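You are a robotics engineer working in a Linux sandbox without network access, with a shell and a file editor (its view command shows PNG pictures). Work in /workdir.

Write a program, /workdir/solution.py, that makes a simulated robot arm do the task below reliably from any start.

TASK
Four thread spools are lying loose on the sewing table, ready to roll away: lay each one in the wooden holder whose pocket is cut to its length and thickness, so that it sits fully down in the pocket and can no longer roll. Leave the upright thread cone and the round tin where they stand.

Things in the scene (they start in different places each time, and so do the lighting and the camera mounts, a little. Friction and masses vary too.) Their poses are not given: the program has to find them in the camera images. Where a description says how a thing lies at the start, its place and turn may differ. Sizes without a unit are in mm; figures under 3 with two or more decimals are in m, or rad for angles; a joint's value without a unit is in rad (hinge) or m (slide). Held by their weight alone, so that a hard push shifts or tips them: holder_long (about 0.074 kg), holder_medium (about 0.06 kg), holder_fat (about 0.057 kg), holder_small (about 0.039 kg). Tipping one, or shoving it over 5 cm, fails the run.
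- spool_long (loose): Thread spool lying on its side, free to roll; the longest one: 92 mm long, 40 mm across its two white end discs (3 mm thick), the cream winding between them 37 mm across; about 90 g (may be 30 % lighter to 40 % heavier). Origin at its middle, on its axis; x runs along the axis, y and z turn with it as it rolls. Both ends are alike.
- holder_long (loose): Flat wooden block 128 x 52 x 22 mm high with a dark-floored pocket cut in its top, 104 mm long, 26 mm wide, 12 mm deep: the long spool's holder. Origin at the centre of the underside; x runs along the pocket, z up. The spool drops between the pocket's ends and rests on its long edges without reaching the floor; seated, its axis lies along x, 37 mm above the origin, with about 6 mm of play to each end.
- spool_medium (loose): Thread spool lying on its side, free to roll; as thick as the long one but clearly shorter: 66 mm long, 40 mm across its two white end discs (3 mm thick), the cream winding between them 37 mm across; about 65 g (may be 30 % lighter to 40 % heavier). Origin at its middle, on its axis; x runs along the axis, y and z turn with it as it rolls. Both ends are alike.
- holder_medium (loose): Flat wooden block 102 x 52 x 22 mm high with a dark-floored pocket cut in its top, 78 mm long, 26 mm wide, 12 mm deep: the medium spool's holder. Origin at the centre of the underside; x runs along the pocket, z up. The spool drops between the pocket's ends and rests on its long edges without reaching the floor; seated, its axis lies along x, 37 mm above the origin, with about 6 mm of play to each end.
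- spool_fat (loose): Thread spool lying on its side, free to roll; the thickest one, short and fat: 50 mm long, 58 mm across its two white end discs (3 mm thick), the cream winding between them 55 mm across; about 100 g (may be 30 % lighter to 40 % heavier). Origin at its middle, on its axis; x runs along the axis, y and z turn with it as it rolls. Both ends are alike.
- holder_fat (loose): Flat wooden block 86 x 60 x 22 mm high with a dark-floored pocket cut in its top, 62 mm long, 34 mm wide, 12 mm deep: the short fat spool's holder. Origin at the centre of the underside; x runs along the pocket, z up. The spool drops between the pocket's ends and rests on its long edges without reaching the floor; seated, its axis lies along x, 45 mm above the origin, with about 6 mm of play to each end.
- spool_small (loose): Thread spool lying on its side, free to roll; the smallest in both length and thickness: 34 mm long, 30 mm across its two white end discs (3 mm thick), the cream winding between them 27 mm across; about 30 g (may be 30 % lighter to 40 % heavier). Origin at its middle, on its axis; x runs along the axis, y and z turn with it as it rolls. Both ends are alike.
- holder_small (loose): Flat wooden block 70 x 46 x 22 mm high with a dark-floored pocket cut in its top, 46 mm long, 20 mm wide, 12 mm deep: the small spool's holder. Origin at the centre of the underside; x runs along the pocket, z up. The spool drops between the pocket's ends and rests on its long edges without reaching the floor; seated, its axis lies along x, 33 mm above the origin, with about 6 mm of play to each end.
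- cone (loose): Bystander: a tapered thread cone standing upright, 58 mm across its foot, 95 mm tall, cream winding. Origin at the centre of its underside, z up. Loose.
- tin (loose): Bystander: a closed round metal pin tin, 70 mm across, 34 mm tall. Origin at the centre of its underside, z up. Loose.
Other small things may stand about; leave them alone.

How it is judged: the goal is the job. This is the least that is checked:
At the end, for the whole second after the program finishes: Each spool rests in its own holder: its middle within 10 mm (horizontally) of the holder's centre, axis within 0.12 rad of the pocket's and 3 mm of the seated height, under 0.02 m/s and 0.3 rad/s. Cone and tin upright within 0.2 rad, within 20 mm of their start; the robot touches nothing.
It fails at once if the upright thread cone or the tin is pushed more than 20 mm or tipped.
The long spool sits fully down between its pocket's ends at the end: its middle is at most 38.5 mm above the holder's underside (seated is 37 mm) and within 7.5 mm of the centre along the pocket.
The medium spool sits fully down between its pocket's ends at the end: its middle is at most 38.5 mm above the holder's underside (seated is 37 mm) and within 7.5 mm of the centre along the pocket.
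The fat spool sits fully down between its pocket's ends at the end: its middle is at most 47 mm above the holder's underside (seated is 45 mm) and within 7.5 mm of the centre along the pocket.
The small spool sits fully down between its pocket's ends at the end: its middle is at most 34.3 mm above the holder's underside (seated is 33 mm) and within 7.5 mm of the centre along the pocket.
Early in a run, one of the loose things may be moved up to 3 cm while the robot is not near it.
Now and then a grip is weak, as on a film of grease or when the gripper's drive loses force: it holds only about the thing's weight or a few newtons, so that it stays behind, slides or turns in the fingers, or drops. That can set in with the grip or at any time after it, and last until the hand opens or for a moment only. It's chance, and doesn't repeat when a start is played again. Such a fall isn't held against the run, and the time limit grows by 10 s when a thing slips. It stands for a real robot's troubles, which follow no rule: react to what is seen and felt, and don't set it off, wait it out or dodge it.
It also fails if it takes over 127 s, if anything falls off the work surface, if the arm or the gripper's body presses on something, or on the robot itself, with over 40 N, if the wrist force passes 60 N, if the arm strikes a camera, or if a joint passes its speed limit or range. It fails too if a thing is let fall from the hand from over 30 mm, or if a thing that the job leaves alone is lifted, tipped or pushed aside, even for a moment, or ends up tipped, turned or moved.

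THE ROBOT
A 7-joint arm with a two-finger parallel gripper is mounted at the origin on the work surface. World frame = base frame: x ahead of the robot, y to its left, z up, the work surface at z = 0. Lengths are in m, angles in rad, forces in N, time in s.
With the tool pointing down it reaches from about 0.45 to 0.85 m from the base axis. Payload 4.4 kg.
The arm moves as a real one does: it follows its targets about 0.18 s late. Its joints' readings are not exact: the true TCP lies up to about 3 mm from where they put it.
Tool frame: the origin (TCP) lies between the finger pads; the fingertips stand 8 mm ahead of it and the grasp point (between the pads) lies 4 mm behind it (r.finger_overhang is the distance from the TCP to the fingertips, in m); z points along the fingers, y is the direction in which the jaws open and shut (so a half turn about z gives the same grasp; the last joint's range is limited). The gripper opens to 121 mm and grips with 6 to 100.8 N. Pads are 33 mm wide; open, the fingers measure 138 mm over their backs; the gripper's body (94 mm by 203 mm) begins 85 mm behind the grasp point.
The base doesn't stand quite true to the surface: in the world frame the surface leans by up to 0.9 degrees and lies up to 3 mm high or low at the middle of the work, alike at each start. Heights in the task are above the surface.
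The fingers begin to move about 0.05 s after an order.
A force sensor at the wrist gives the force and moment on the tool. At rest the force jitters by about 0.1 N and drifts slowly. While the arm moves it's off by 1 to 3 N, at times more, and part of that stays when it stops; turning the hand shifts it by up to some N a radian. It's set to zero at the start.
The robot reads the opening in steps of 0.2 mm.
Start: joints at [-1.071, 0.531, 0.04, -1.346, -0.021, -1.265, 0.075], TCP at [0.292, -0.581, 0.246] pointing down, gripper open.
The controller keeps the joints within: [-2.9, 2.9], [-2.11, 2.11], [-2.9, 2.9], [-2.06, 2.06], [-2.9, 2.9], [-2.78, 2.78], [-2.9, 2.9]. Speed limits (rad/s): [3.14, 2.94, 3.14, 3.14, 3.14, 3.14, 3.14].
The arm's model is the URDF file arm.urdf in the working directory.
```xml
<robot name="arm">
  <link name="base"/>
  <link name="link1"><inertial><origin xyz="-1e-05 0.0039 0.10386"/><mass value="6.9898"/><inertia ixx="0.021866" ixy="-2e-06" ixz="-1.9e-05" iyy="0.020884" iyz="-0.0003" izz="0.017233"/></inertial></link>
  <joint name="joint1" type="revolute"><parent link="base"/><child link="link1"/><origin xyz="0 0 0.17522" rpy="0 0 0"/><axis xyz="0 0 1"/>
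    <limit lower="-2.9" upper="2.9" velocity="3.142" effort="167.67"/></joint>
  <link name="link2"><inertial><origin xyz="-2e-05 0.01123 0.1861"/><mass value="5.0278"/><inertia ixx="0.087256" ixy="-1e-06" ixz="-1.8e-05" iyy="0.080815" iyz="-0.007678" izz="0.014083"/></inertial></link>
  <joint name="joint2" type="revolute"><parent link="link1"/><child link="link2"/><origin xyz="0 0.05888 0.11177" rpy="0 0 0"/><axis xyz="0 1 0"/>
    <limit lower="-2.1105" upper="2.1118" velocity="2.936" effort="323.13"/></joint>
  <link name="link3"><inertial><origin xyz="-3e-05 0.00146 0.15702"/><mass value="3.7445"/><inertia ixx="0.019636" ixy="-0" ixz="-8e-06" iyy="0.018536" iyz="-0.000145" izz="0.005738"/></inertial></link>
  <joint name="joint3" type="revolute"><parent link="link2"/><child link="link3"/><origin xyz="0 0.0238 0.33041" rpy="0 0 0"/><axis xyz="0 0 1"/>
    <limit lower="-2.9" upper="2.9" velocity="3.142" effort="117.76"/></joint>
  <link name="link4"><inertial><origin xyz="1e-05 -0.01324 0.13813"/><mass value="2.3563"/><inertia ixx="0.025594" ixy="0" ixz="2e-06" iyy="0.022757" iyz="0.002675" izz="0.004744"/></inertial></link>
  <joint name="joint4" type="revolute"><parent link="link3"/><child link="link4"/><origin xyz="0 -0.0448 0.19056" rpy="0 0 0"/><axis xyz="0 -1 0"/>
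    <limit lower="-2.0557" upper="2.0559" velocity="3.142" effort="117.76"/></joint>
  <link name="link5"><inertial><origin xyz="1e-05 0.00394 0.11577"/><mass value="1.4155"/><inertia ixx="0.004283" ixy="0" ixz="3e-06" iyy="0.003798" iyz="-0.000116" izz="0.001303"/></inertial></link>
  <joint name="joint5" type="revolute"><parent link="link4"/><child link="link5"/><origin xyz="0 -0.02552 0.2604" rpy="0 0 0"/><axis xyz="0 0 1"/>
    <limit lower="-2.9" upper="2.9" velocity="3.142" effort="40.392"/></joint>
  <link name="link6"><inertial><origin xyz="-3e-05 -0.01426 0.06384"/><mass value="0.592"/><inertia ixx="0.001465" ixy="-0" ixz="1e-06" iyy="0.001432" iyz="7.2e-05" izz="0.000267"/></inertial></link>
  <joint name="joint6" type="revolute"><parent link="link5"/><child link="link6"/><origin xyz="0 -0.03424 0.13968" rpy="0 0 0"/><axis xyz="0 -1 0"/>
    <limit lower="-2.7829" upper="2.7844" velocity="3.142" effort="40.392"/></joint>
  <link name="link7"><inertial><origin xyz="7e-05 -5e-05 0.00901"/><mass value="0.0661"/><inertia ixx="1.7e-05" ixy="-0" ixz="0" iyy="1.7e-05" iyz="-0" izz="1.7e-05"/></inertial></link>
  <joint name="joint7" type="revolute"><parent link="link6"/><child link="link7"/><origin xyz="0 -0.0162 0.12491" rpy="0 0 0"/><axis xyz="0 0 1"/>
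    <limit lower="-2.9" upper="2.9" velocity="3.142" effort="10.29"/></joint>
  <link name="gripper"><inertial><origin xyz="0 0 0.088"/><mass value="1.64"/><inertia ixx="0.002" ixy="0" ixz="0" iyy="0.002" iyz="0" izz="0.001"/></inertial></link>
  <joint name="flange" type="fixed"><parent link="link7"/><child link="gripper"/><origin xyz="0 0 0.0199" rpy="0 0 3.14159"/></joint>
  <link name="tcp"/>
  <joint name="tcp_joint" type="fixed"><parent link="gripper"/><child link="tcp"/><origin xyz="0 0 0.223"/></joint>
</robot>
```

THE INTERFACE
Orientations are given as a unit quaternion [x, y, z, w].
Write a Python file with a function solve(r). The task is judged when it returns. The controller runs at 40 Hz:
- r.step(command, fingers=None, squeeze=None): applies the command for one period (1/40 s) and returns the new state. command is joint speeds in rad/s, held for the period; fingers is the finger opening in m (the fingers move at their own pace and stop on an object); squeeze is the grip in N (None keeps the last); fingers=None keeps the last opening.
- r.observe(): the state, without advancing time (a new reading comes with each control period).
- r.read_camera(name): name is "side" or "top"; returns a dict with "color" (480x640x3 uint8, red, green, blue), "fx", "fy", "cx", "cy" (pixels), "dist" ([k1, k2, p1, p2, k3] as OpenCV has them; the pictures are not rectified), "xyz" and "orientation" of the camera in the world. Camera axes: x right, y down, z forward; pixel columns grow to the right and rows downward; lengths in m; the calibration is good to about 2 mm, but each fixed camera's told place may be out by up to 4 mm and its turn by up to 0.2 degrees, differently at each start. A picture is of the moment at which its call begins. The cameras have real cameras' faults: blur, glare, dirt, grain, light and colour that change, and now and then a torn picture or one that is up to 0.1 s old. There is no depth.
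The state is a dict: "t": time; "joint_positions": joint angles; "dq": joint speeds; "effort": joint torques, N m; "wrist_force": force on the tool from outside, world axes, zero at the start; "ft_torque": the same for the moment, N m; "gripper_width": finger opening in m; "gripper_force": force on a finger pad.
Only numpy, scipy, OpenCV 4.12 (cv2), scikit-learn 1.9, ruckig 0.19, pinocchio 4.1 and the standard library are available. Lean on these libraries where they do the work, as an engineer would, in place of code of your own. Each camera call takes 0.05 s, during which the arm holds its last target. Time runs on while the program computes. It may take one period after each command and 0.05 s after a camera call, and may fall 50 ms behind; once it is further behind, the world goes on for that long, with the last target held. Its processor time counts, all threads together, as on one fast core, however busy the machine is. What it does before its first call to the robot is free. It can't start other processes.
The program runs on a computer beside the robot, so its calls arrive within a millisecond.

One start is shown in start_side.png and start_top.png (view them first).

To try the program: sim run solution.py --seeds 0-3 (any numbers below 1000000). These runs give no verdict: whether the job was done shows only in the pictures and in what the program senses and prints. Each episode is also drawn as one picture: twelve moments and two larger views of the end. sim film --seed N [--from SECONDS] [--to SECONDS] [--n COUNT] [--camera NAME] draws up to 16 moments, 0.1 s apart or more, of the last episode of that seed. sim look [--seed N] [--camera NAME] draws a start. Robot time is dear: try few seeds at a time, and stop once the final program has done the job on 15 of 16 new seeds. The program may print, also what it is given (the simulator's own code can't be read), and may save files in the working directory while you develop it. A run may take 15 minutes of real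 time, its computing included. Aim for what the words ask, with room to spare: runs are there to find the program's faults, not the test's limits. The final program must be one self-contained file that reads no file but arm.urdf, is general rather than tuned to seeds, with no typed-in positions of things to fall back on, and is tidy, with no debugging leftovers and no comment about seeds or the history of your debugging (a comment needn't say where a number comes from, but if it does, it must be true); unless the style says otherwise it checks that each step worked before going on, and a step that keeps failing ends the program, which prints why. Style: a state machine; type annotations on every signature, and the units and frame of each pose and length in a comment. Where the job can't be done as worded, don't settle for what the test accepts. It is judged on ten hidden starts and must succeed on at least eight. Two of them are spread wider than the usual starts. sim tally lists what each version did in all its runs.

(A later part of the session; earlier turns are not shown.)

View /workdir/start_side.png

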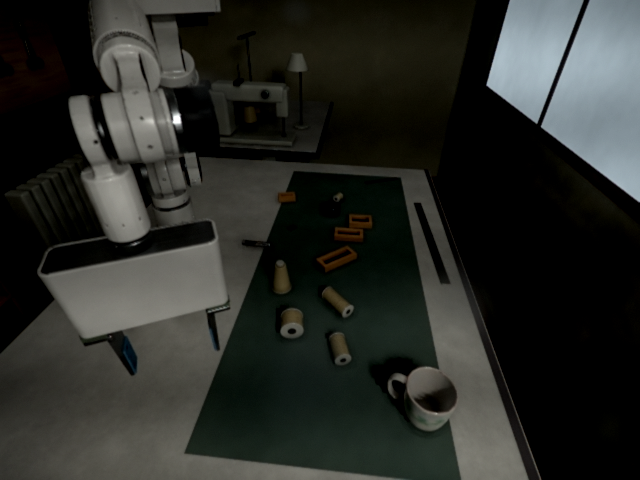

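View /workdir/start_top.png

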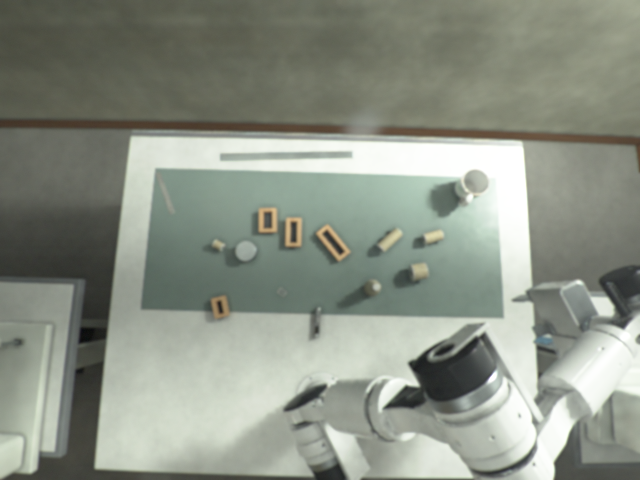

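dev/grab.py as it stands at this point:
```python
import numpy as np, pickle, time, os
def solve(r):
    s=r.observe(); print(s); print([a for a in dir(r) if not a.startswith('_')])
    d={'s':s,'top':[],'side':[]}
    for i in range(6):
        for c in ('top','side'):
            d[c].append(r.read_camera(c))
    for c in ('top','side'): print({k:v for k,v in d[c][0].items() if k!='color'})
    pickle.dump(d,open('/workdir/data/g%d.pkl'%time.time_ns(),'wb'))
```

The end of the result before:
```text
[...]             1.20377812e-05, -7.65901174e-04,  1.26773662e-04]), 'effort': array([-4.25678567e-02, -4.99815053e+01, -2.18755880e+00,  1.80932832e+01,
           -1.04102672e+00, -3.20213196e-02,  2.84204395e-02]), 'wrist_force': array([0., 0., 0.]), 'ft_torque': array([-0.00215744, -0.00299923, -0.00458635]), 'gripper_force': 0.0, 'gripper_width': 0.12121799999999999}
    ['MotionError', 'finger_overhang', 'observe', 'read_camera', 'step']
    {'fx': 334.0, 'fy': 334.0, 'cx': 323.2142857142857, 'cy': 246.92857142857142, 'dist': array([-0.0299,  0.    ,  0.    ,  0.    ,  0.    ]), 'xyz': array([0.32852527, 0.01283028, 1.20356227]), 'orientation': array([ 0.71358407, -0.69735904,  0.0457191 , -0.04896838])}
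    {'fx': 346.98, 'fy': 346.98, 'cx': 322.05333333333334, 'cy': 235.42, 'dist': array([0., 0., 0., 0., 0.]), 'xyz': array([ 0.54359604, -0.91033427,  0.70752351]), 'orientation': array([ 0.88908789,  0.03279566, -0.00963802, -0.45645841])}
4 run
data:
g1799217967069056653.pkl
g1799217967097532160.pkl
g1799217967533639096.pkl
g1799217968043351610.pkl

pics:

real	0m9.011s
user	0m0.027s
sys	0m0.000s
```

```bash
cd /workdir; sim run dev/grab.py --seeds 4-15 | grep seed; sim look --seed 1; ls pics; cat > dev/view.py <<'E'
import pickle,glob,cv2,numpy as np
fs=sorted(glob.glob('data/g*.pkl'))
for c in('top','side'):
  for k in range(0,len(fs),8):
    ims=[]
    for f in fs[k:k+8]:
        d=pickle.load(open(f,'rb'))
        im=d[c][0]['color'][:,:,::-1]
        im=im[130:370,110:550] if c=='top' else im[150:480,130:570]
        ims.append(cv2.resize(im,None,fx=2,fy=2,interpolation=cv2.INTER_CUBIC))
    cv2.imwrite(f'dev/{c}{k}.png',np.vstack([np.hstack(ims[i:i+2]) for i in range(0,8,2)]))
E
python dev/view.py
```

View /workdir/dev/top0.png

View /workdir/dev/top8.png

View /workdir/dev/side0.png

```text
seed 4: ran (1.9 s)
seed 5: ran (1.9 s)
seed 6: ran (1.9 s)
seed 7: ran (1.9 s)
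seed 8: ran (1.9 s)
seed 9: ran (1.9 s)
seed 10: ran (1.9 s)
seed 11: ran (1.9 s)
seed 12: ran (1.9 s)
seed 13: ran (1.9 s)
seed 14: ran (1.9 s)
seed 15: ran (1.9 s)
picture: /workdir/pics/look_1.png
look_1.png
```

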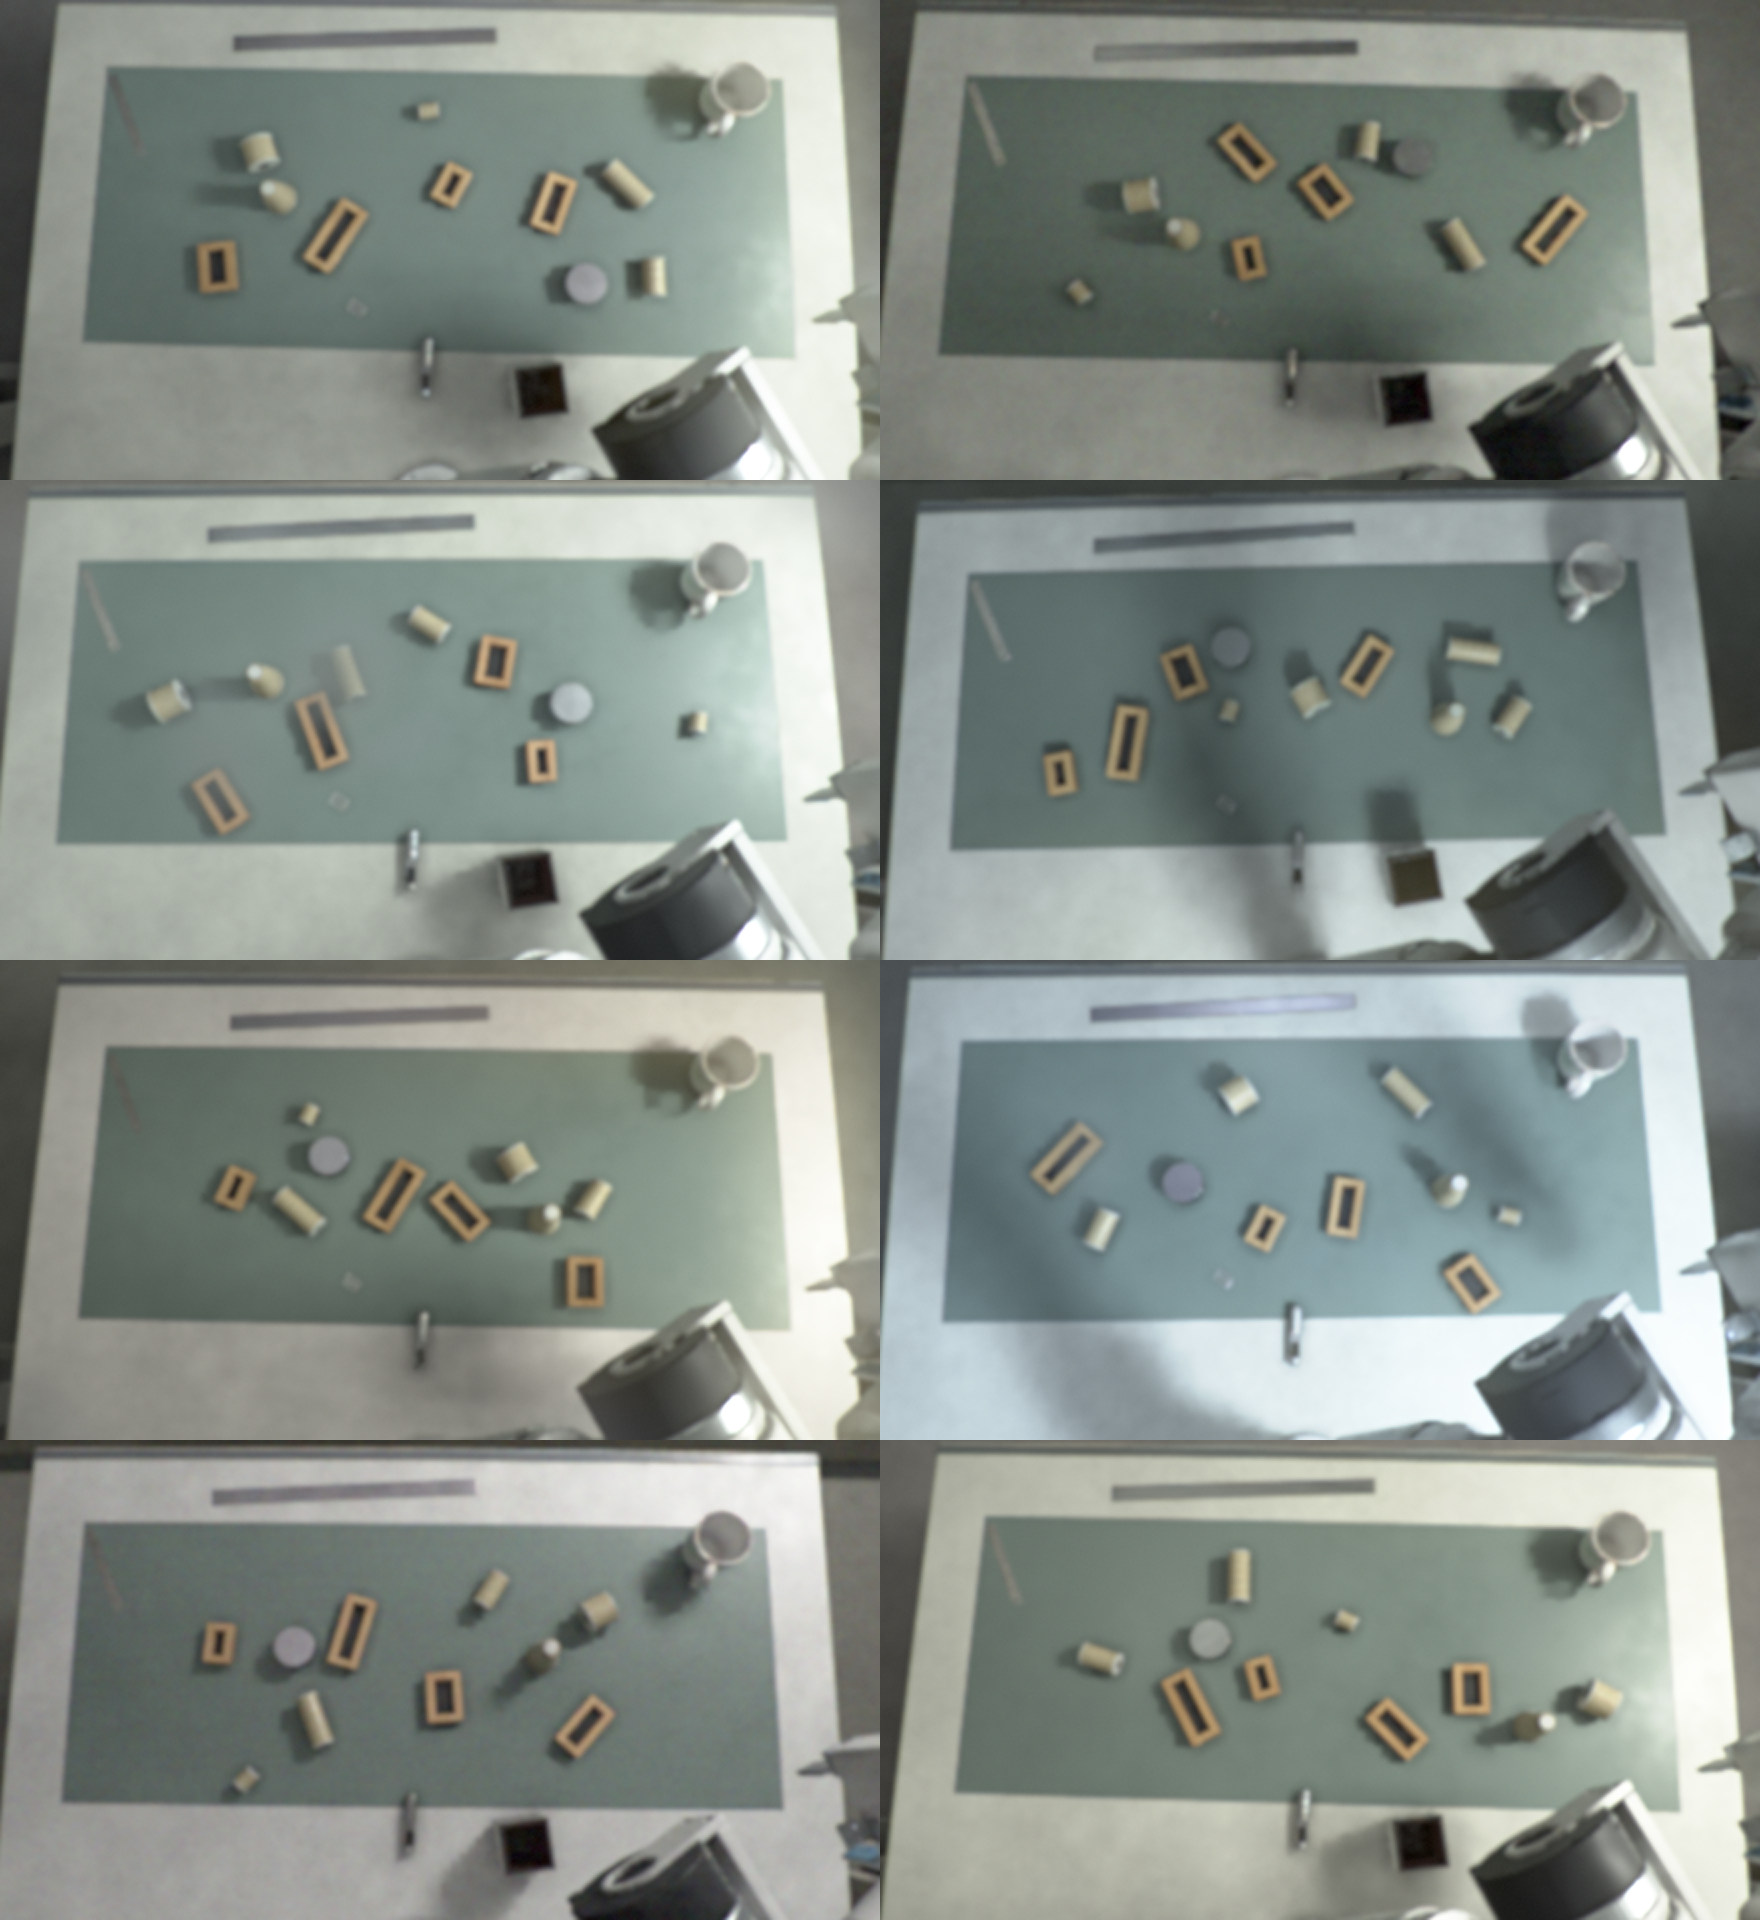

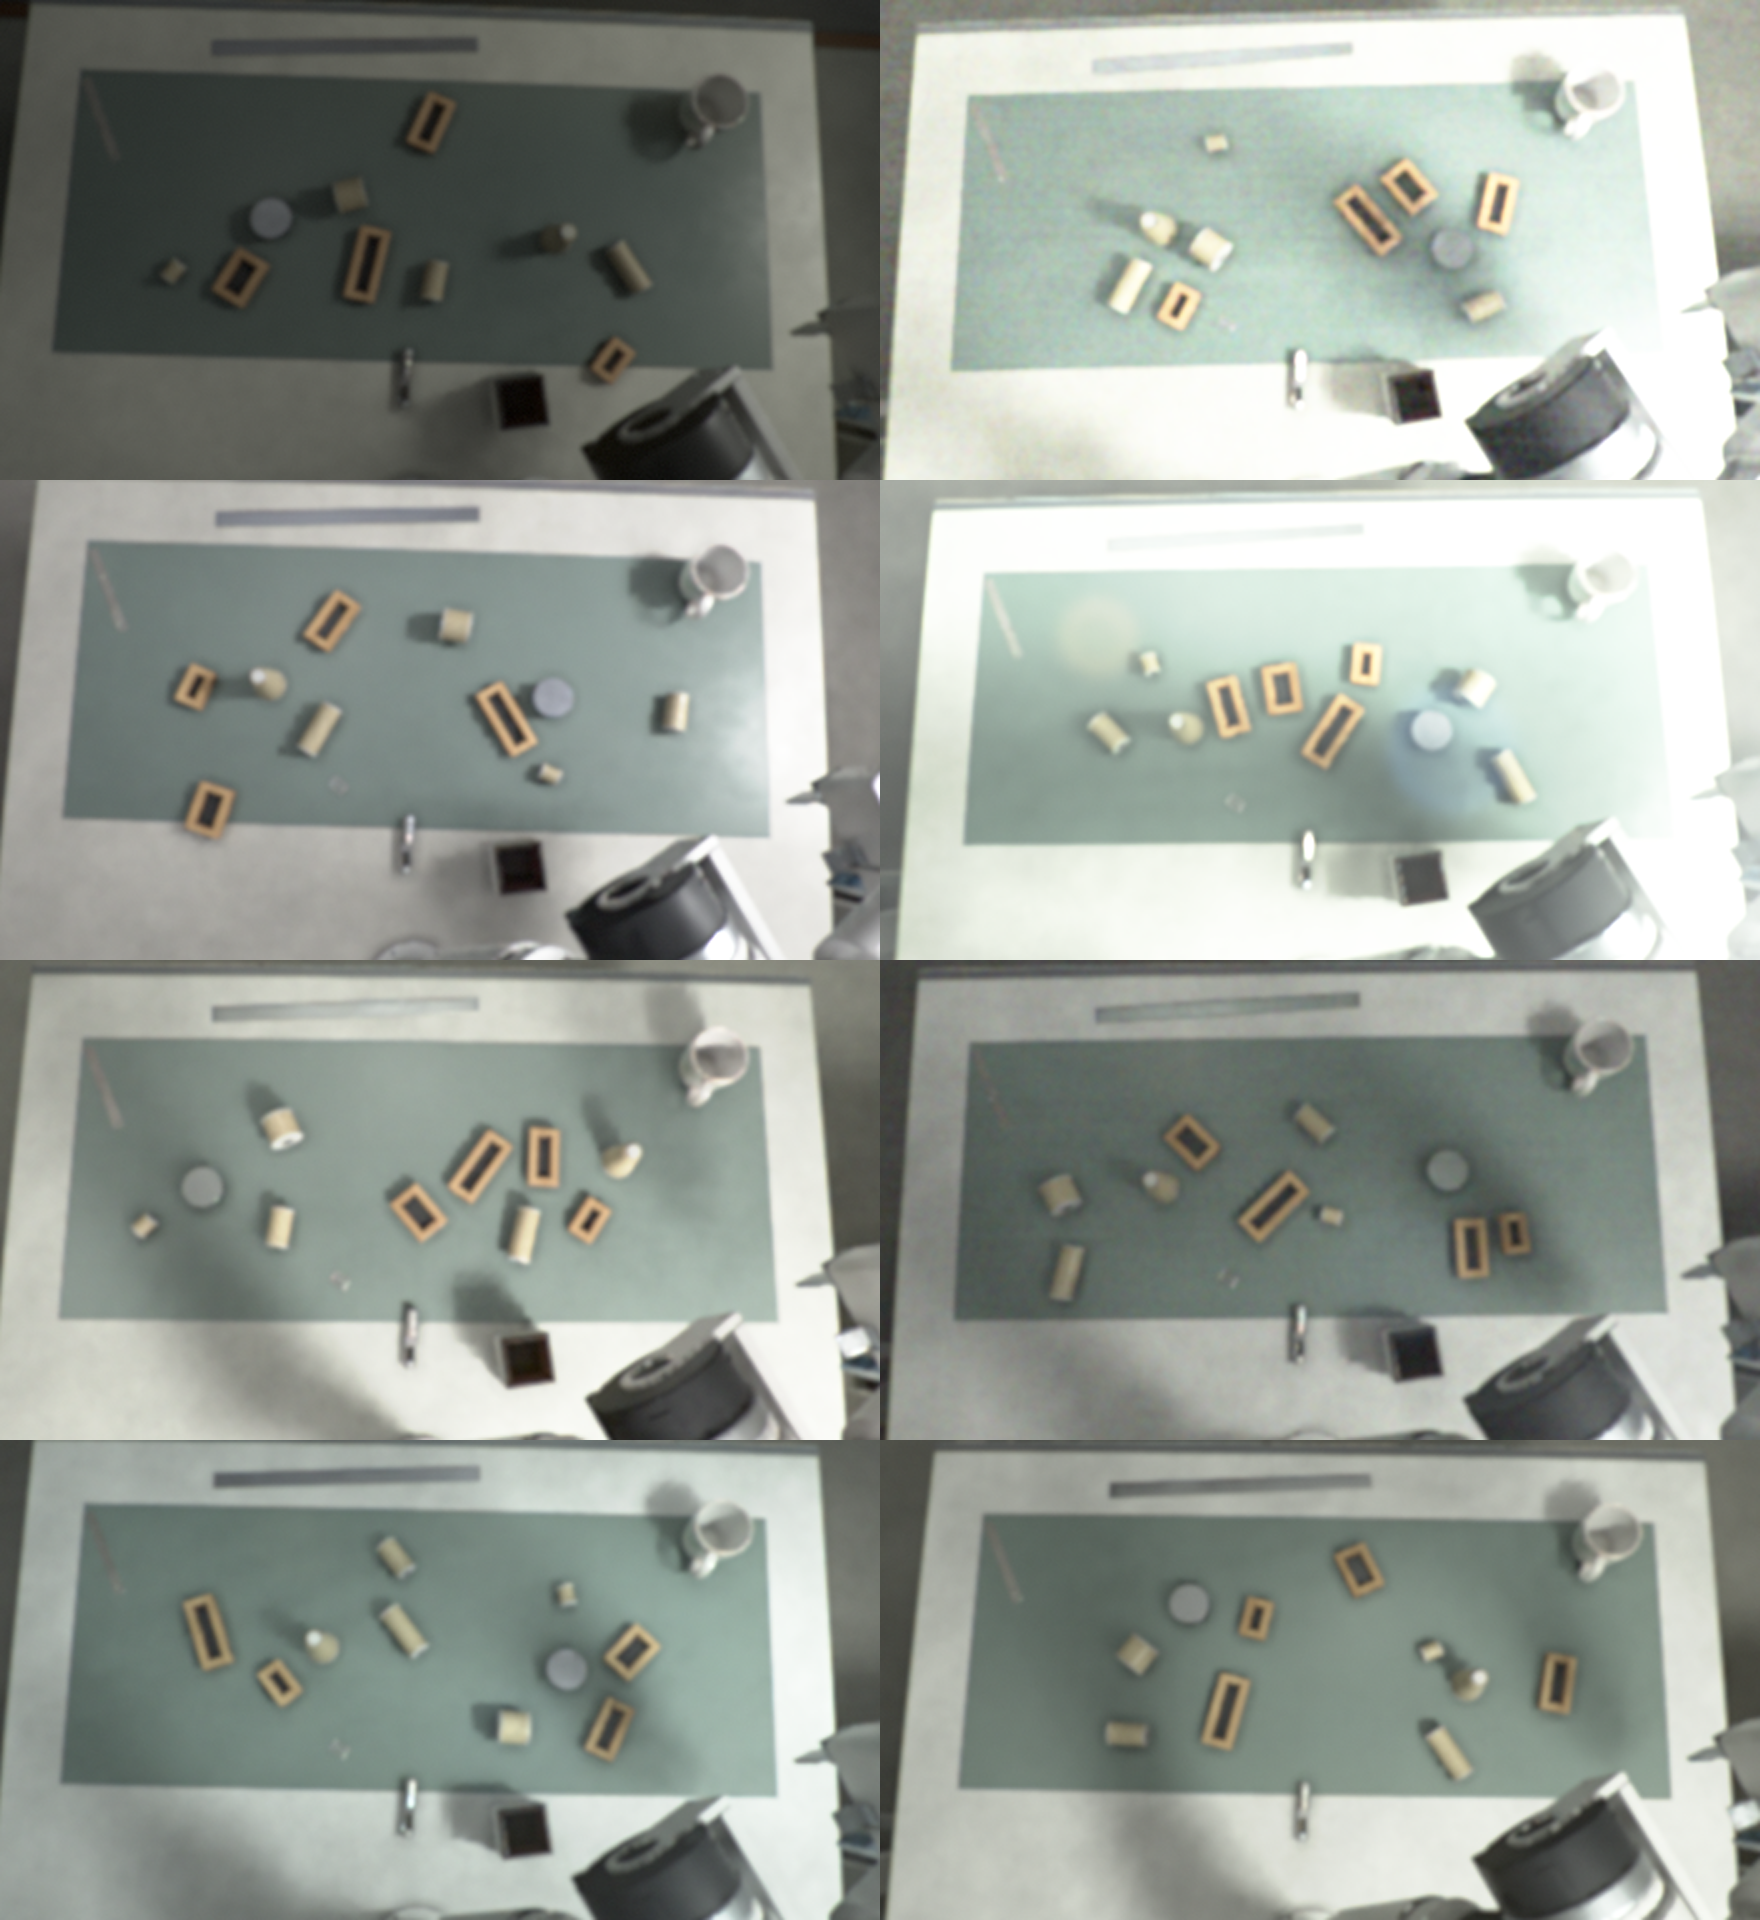

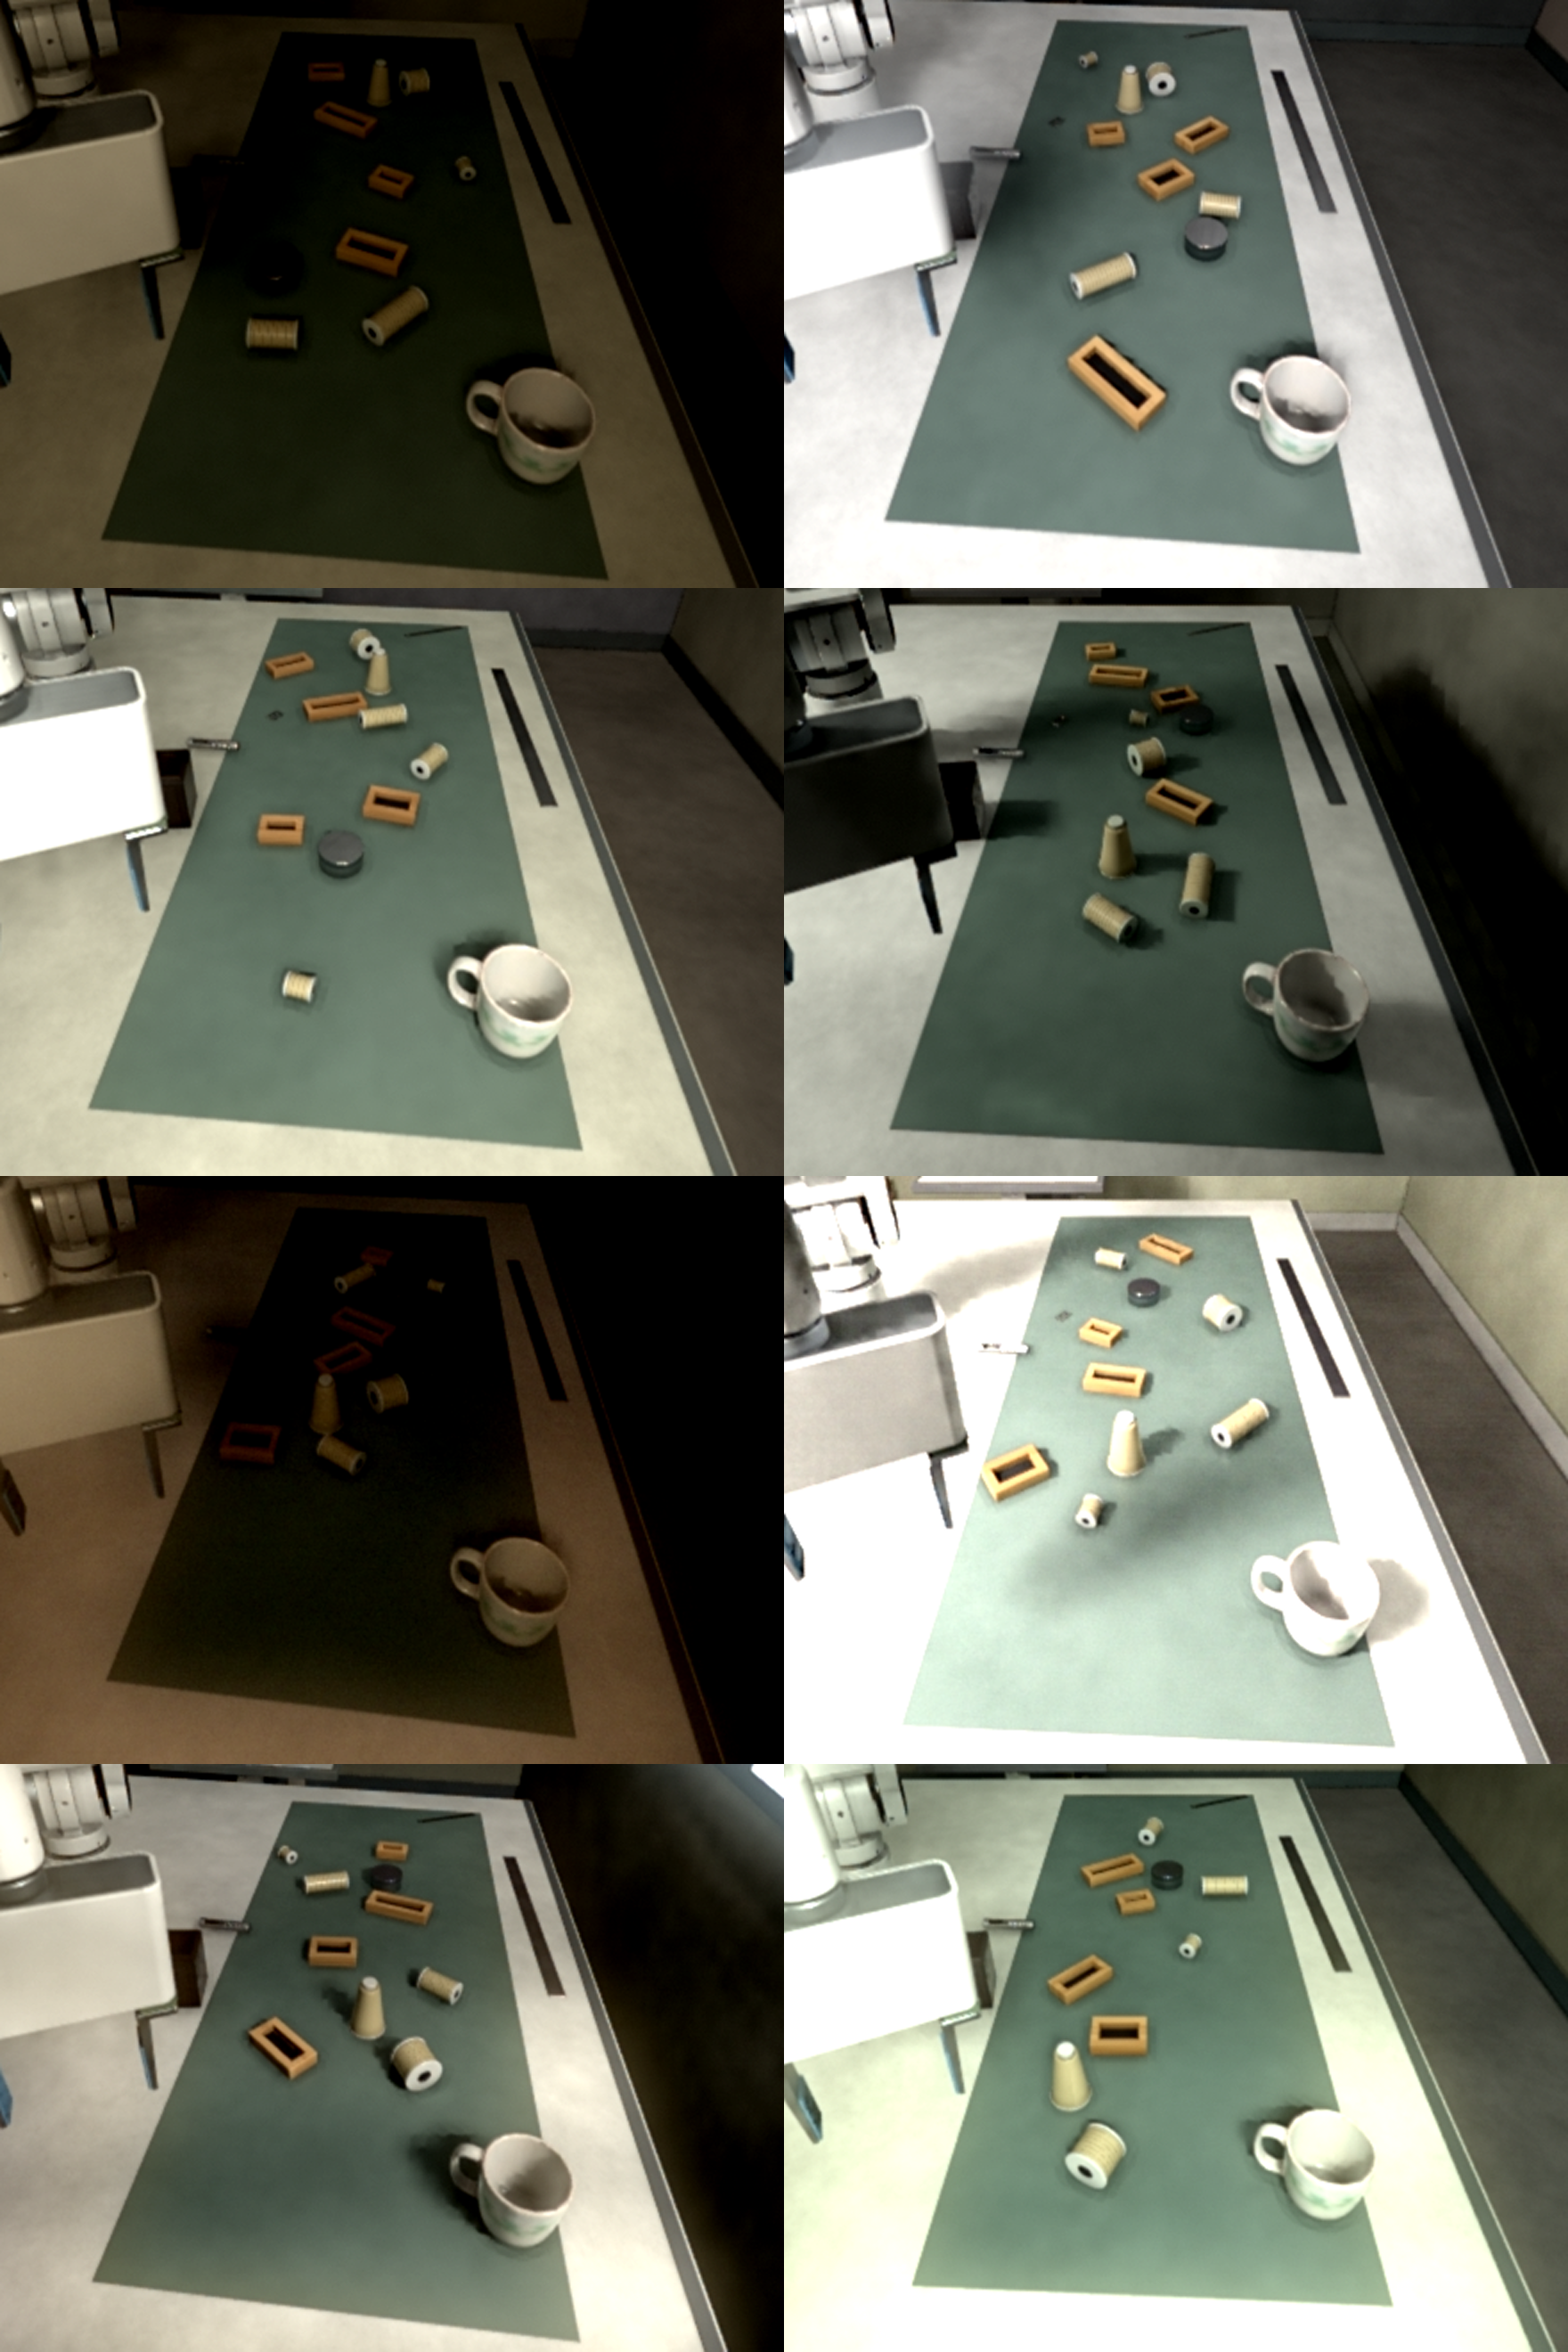

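```bash
cd /workdir; cat > dev/zoom.py <<'E'
import pickle,glob,cv2,numpy as np
fs=sorted(glob.glob('data/g*.pkl'))
def med(d,c): return np.mean([f['color'] for f in d[c]],0).astype(np.uint8)[:,:,::-1]
rows=[]
for i,(x,y) in [(0,(220,170)),(12,(270,200)),(9,(220,190))]:
    d=pickle.load(open(fs[i],'rb'))
    a=d['top'][0]['color'][y:y+90,x:x+150,::-1]; b=med(d,'top')[y:y+90,x:x+150]
    rows.append(cv2.resize(np.hstack([a,b]),None,fx=6,fy=6,interpolation=cv2.INTER_NEAREST))
cv2.imwrite('dev/z.png',np.vstack(rows))
d=pickle.load(open(fs[1],'rb'));d2=pickle.load(open(fs[6],'rb'))
cv2.imwrite('dev/z2.png',np.vstack([cv2.resize(med(d,'side')[170:330,260:420],None,fx=6,fy=6,interpolation=cv2.INTER_CUBIC),cv2.resize(med(d2,'side')[220:400,20:260],None,fx=4,fy=4,interpolation=cv2.INTER_CUBIC)]))
for f in fs:
    d=pickle.load(open(f,'rb'))
    for c in ('top','side'):
        A=np.array([x['color'] for x in d[c]],float)[:,180:320,260:420]
        print(c,np.round(A.mean((1,2,3)),1),np.round(np.diff(A,axis=0).std((1,2,3))/1.41,1),end=' | ')
    print()
E
python dev/zoom.py
```

View /workdir/dev/z.png

View /workdir/dev/z2.png

```text
top [120.8 120.9 121.1 121.  122.2 125.9] [0.7 0.7 0.7 0.7 0.9] | side [6.9 8.8 7.8 8.8 8.8 8.8] [1.4 1.  1.  0.7 0.7] | 
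top [97.5 96.2 94.3 91.8 95.7 99.8] [1.9 1.5 2.  1.7 1.7] | side [93.5 87.6 88.9 93.8 89.  89.1] [1.2 0.9 1.1 1.1 0.8] | 
top [140.1 139.1 141.9 139.1 136.5 138.2] [0.6 0.6 0.6 0.6 0.6] | side [91.8 88.8 88.9 88.5 86.9 88.9] [0.9 0.8 0.8 0.8 0.8] | 
top [105.2 103.6 105.2 101.5 105.2 104.7] [0.6 0.6 0.8 0.8 0.6] | side [58.1 55.9 56.9 67.  58.3 57.3] [2.4 2.3 3.  2.6 2.3] | 
top [115.1 111.7 108.1 109.6 112.8 115.9] [2.2 1.8 3.  1.6 2.3] | side [4.3 4.2 4.3 4.6 4.8 5.3] [1.1 1.2 1.2 1.3 1.3] | 
top [150.6 150.6 150.8 150.6 148.7 151.9] [0.5 0.5 0.5 0.6 0.7] | side [178.2 166.9 178.8 180.2 166.9 166.8] [3.2 3.3 1.7 3.6 1.6] | 
top [111.1 110.7 114.7 115.6 108.3 108.5] [2.3 1.8 2.7 2.  2.1] | side [78.5 82.5 80.9 84.5 78.1 78.2] [6.  6.3 6.1 6.2 6. ] | 
top [128.5 128.2 129.  129.6 127.  125.8] [0.7 0.6 0.6 0.8 0.6] | side [106.1 110.2 115.  110.7 111.4 119.6] [2.7 2.6 2.7 2.7 2.9] | 
top [60.9 59.  61.2 64.5 65.2 60.3] [2.4 2.4 1.3 2.6 1.8] | side [ 95.9 103.6  95.1  97.3 102.9  95.1] [1.4 1.4 0.9 1.2 1.4] | 
top [189.7 186.  196.3 191.4 189.7 190.1] [3.  3.4 3.1 3.  3. ] | side [70.7 71.  70.8 70.5 70.4 70.6] [1.3 1.2 1.3 1.2 1.2] | 
top [138.  144.  144.1 144.1 147.9 144.1] [0.9 0.7 0.7 0.8 0.8] | side [9.6 8.3 5.9 4.8 9.  9.7] [3.2 3.4 2.8 3.9 3.3] | 
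top [186.  206.9 212.5 193.5 176.6 179.6] [ 7.5 11.9 10.3 10.3 16.6] | side [60.3 54.8 49.4 53.1 59.2 61.1] [15.4 15.1 14.6 16.1 15. ] | 
top [152.1 152.  151.8 151.4 152.6 155.5] [0.7 0.7 0.7 0.7 0.8] | side [58.1 58.  47.  53.9 60.1 60.6] [7.8 7.9 7.8 7.9 8.2] | 
top [108.8 111.5 109.9 112.  112.1 109.7] [1.7 1.7 1.7 1.7 1.7] | side [7.8 6.3 5.7 7.2 7.3 7.2] [1.4 0.8 1.5 0.6 0.6] | 
top [134.2 132.5 120.6 115.2 118.1 135.3] [8.6 4.1 8.1 9.  4.4] | side [125.3 124.1 126.4 126.8 119.7 124.4] [1.9 2.  1.9 2.1 2.1] | 
top [135.5 137.  137.  137.  136.9 136.1] [0.6 0.6 0.6 0.6 0.6] | side [71.9 71.3 71.  70.4 72.  73. ] [2.1 2.1 2.  2.1 2. ] |
```

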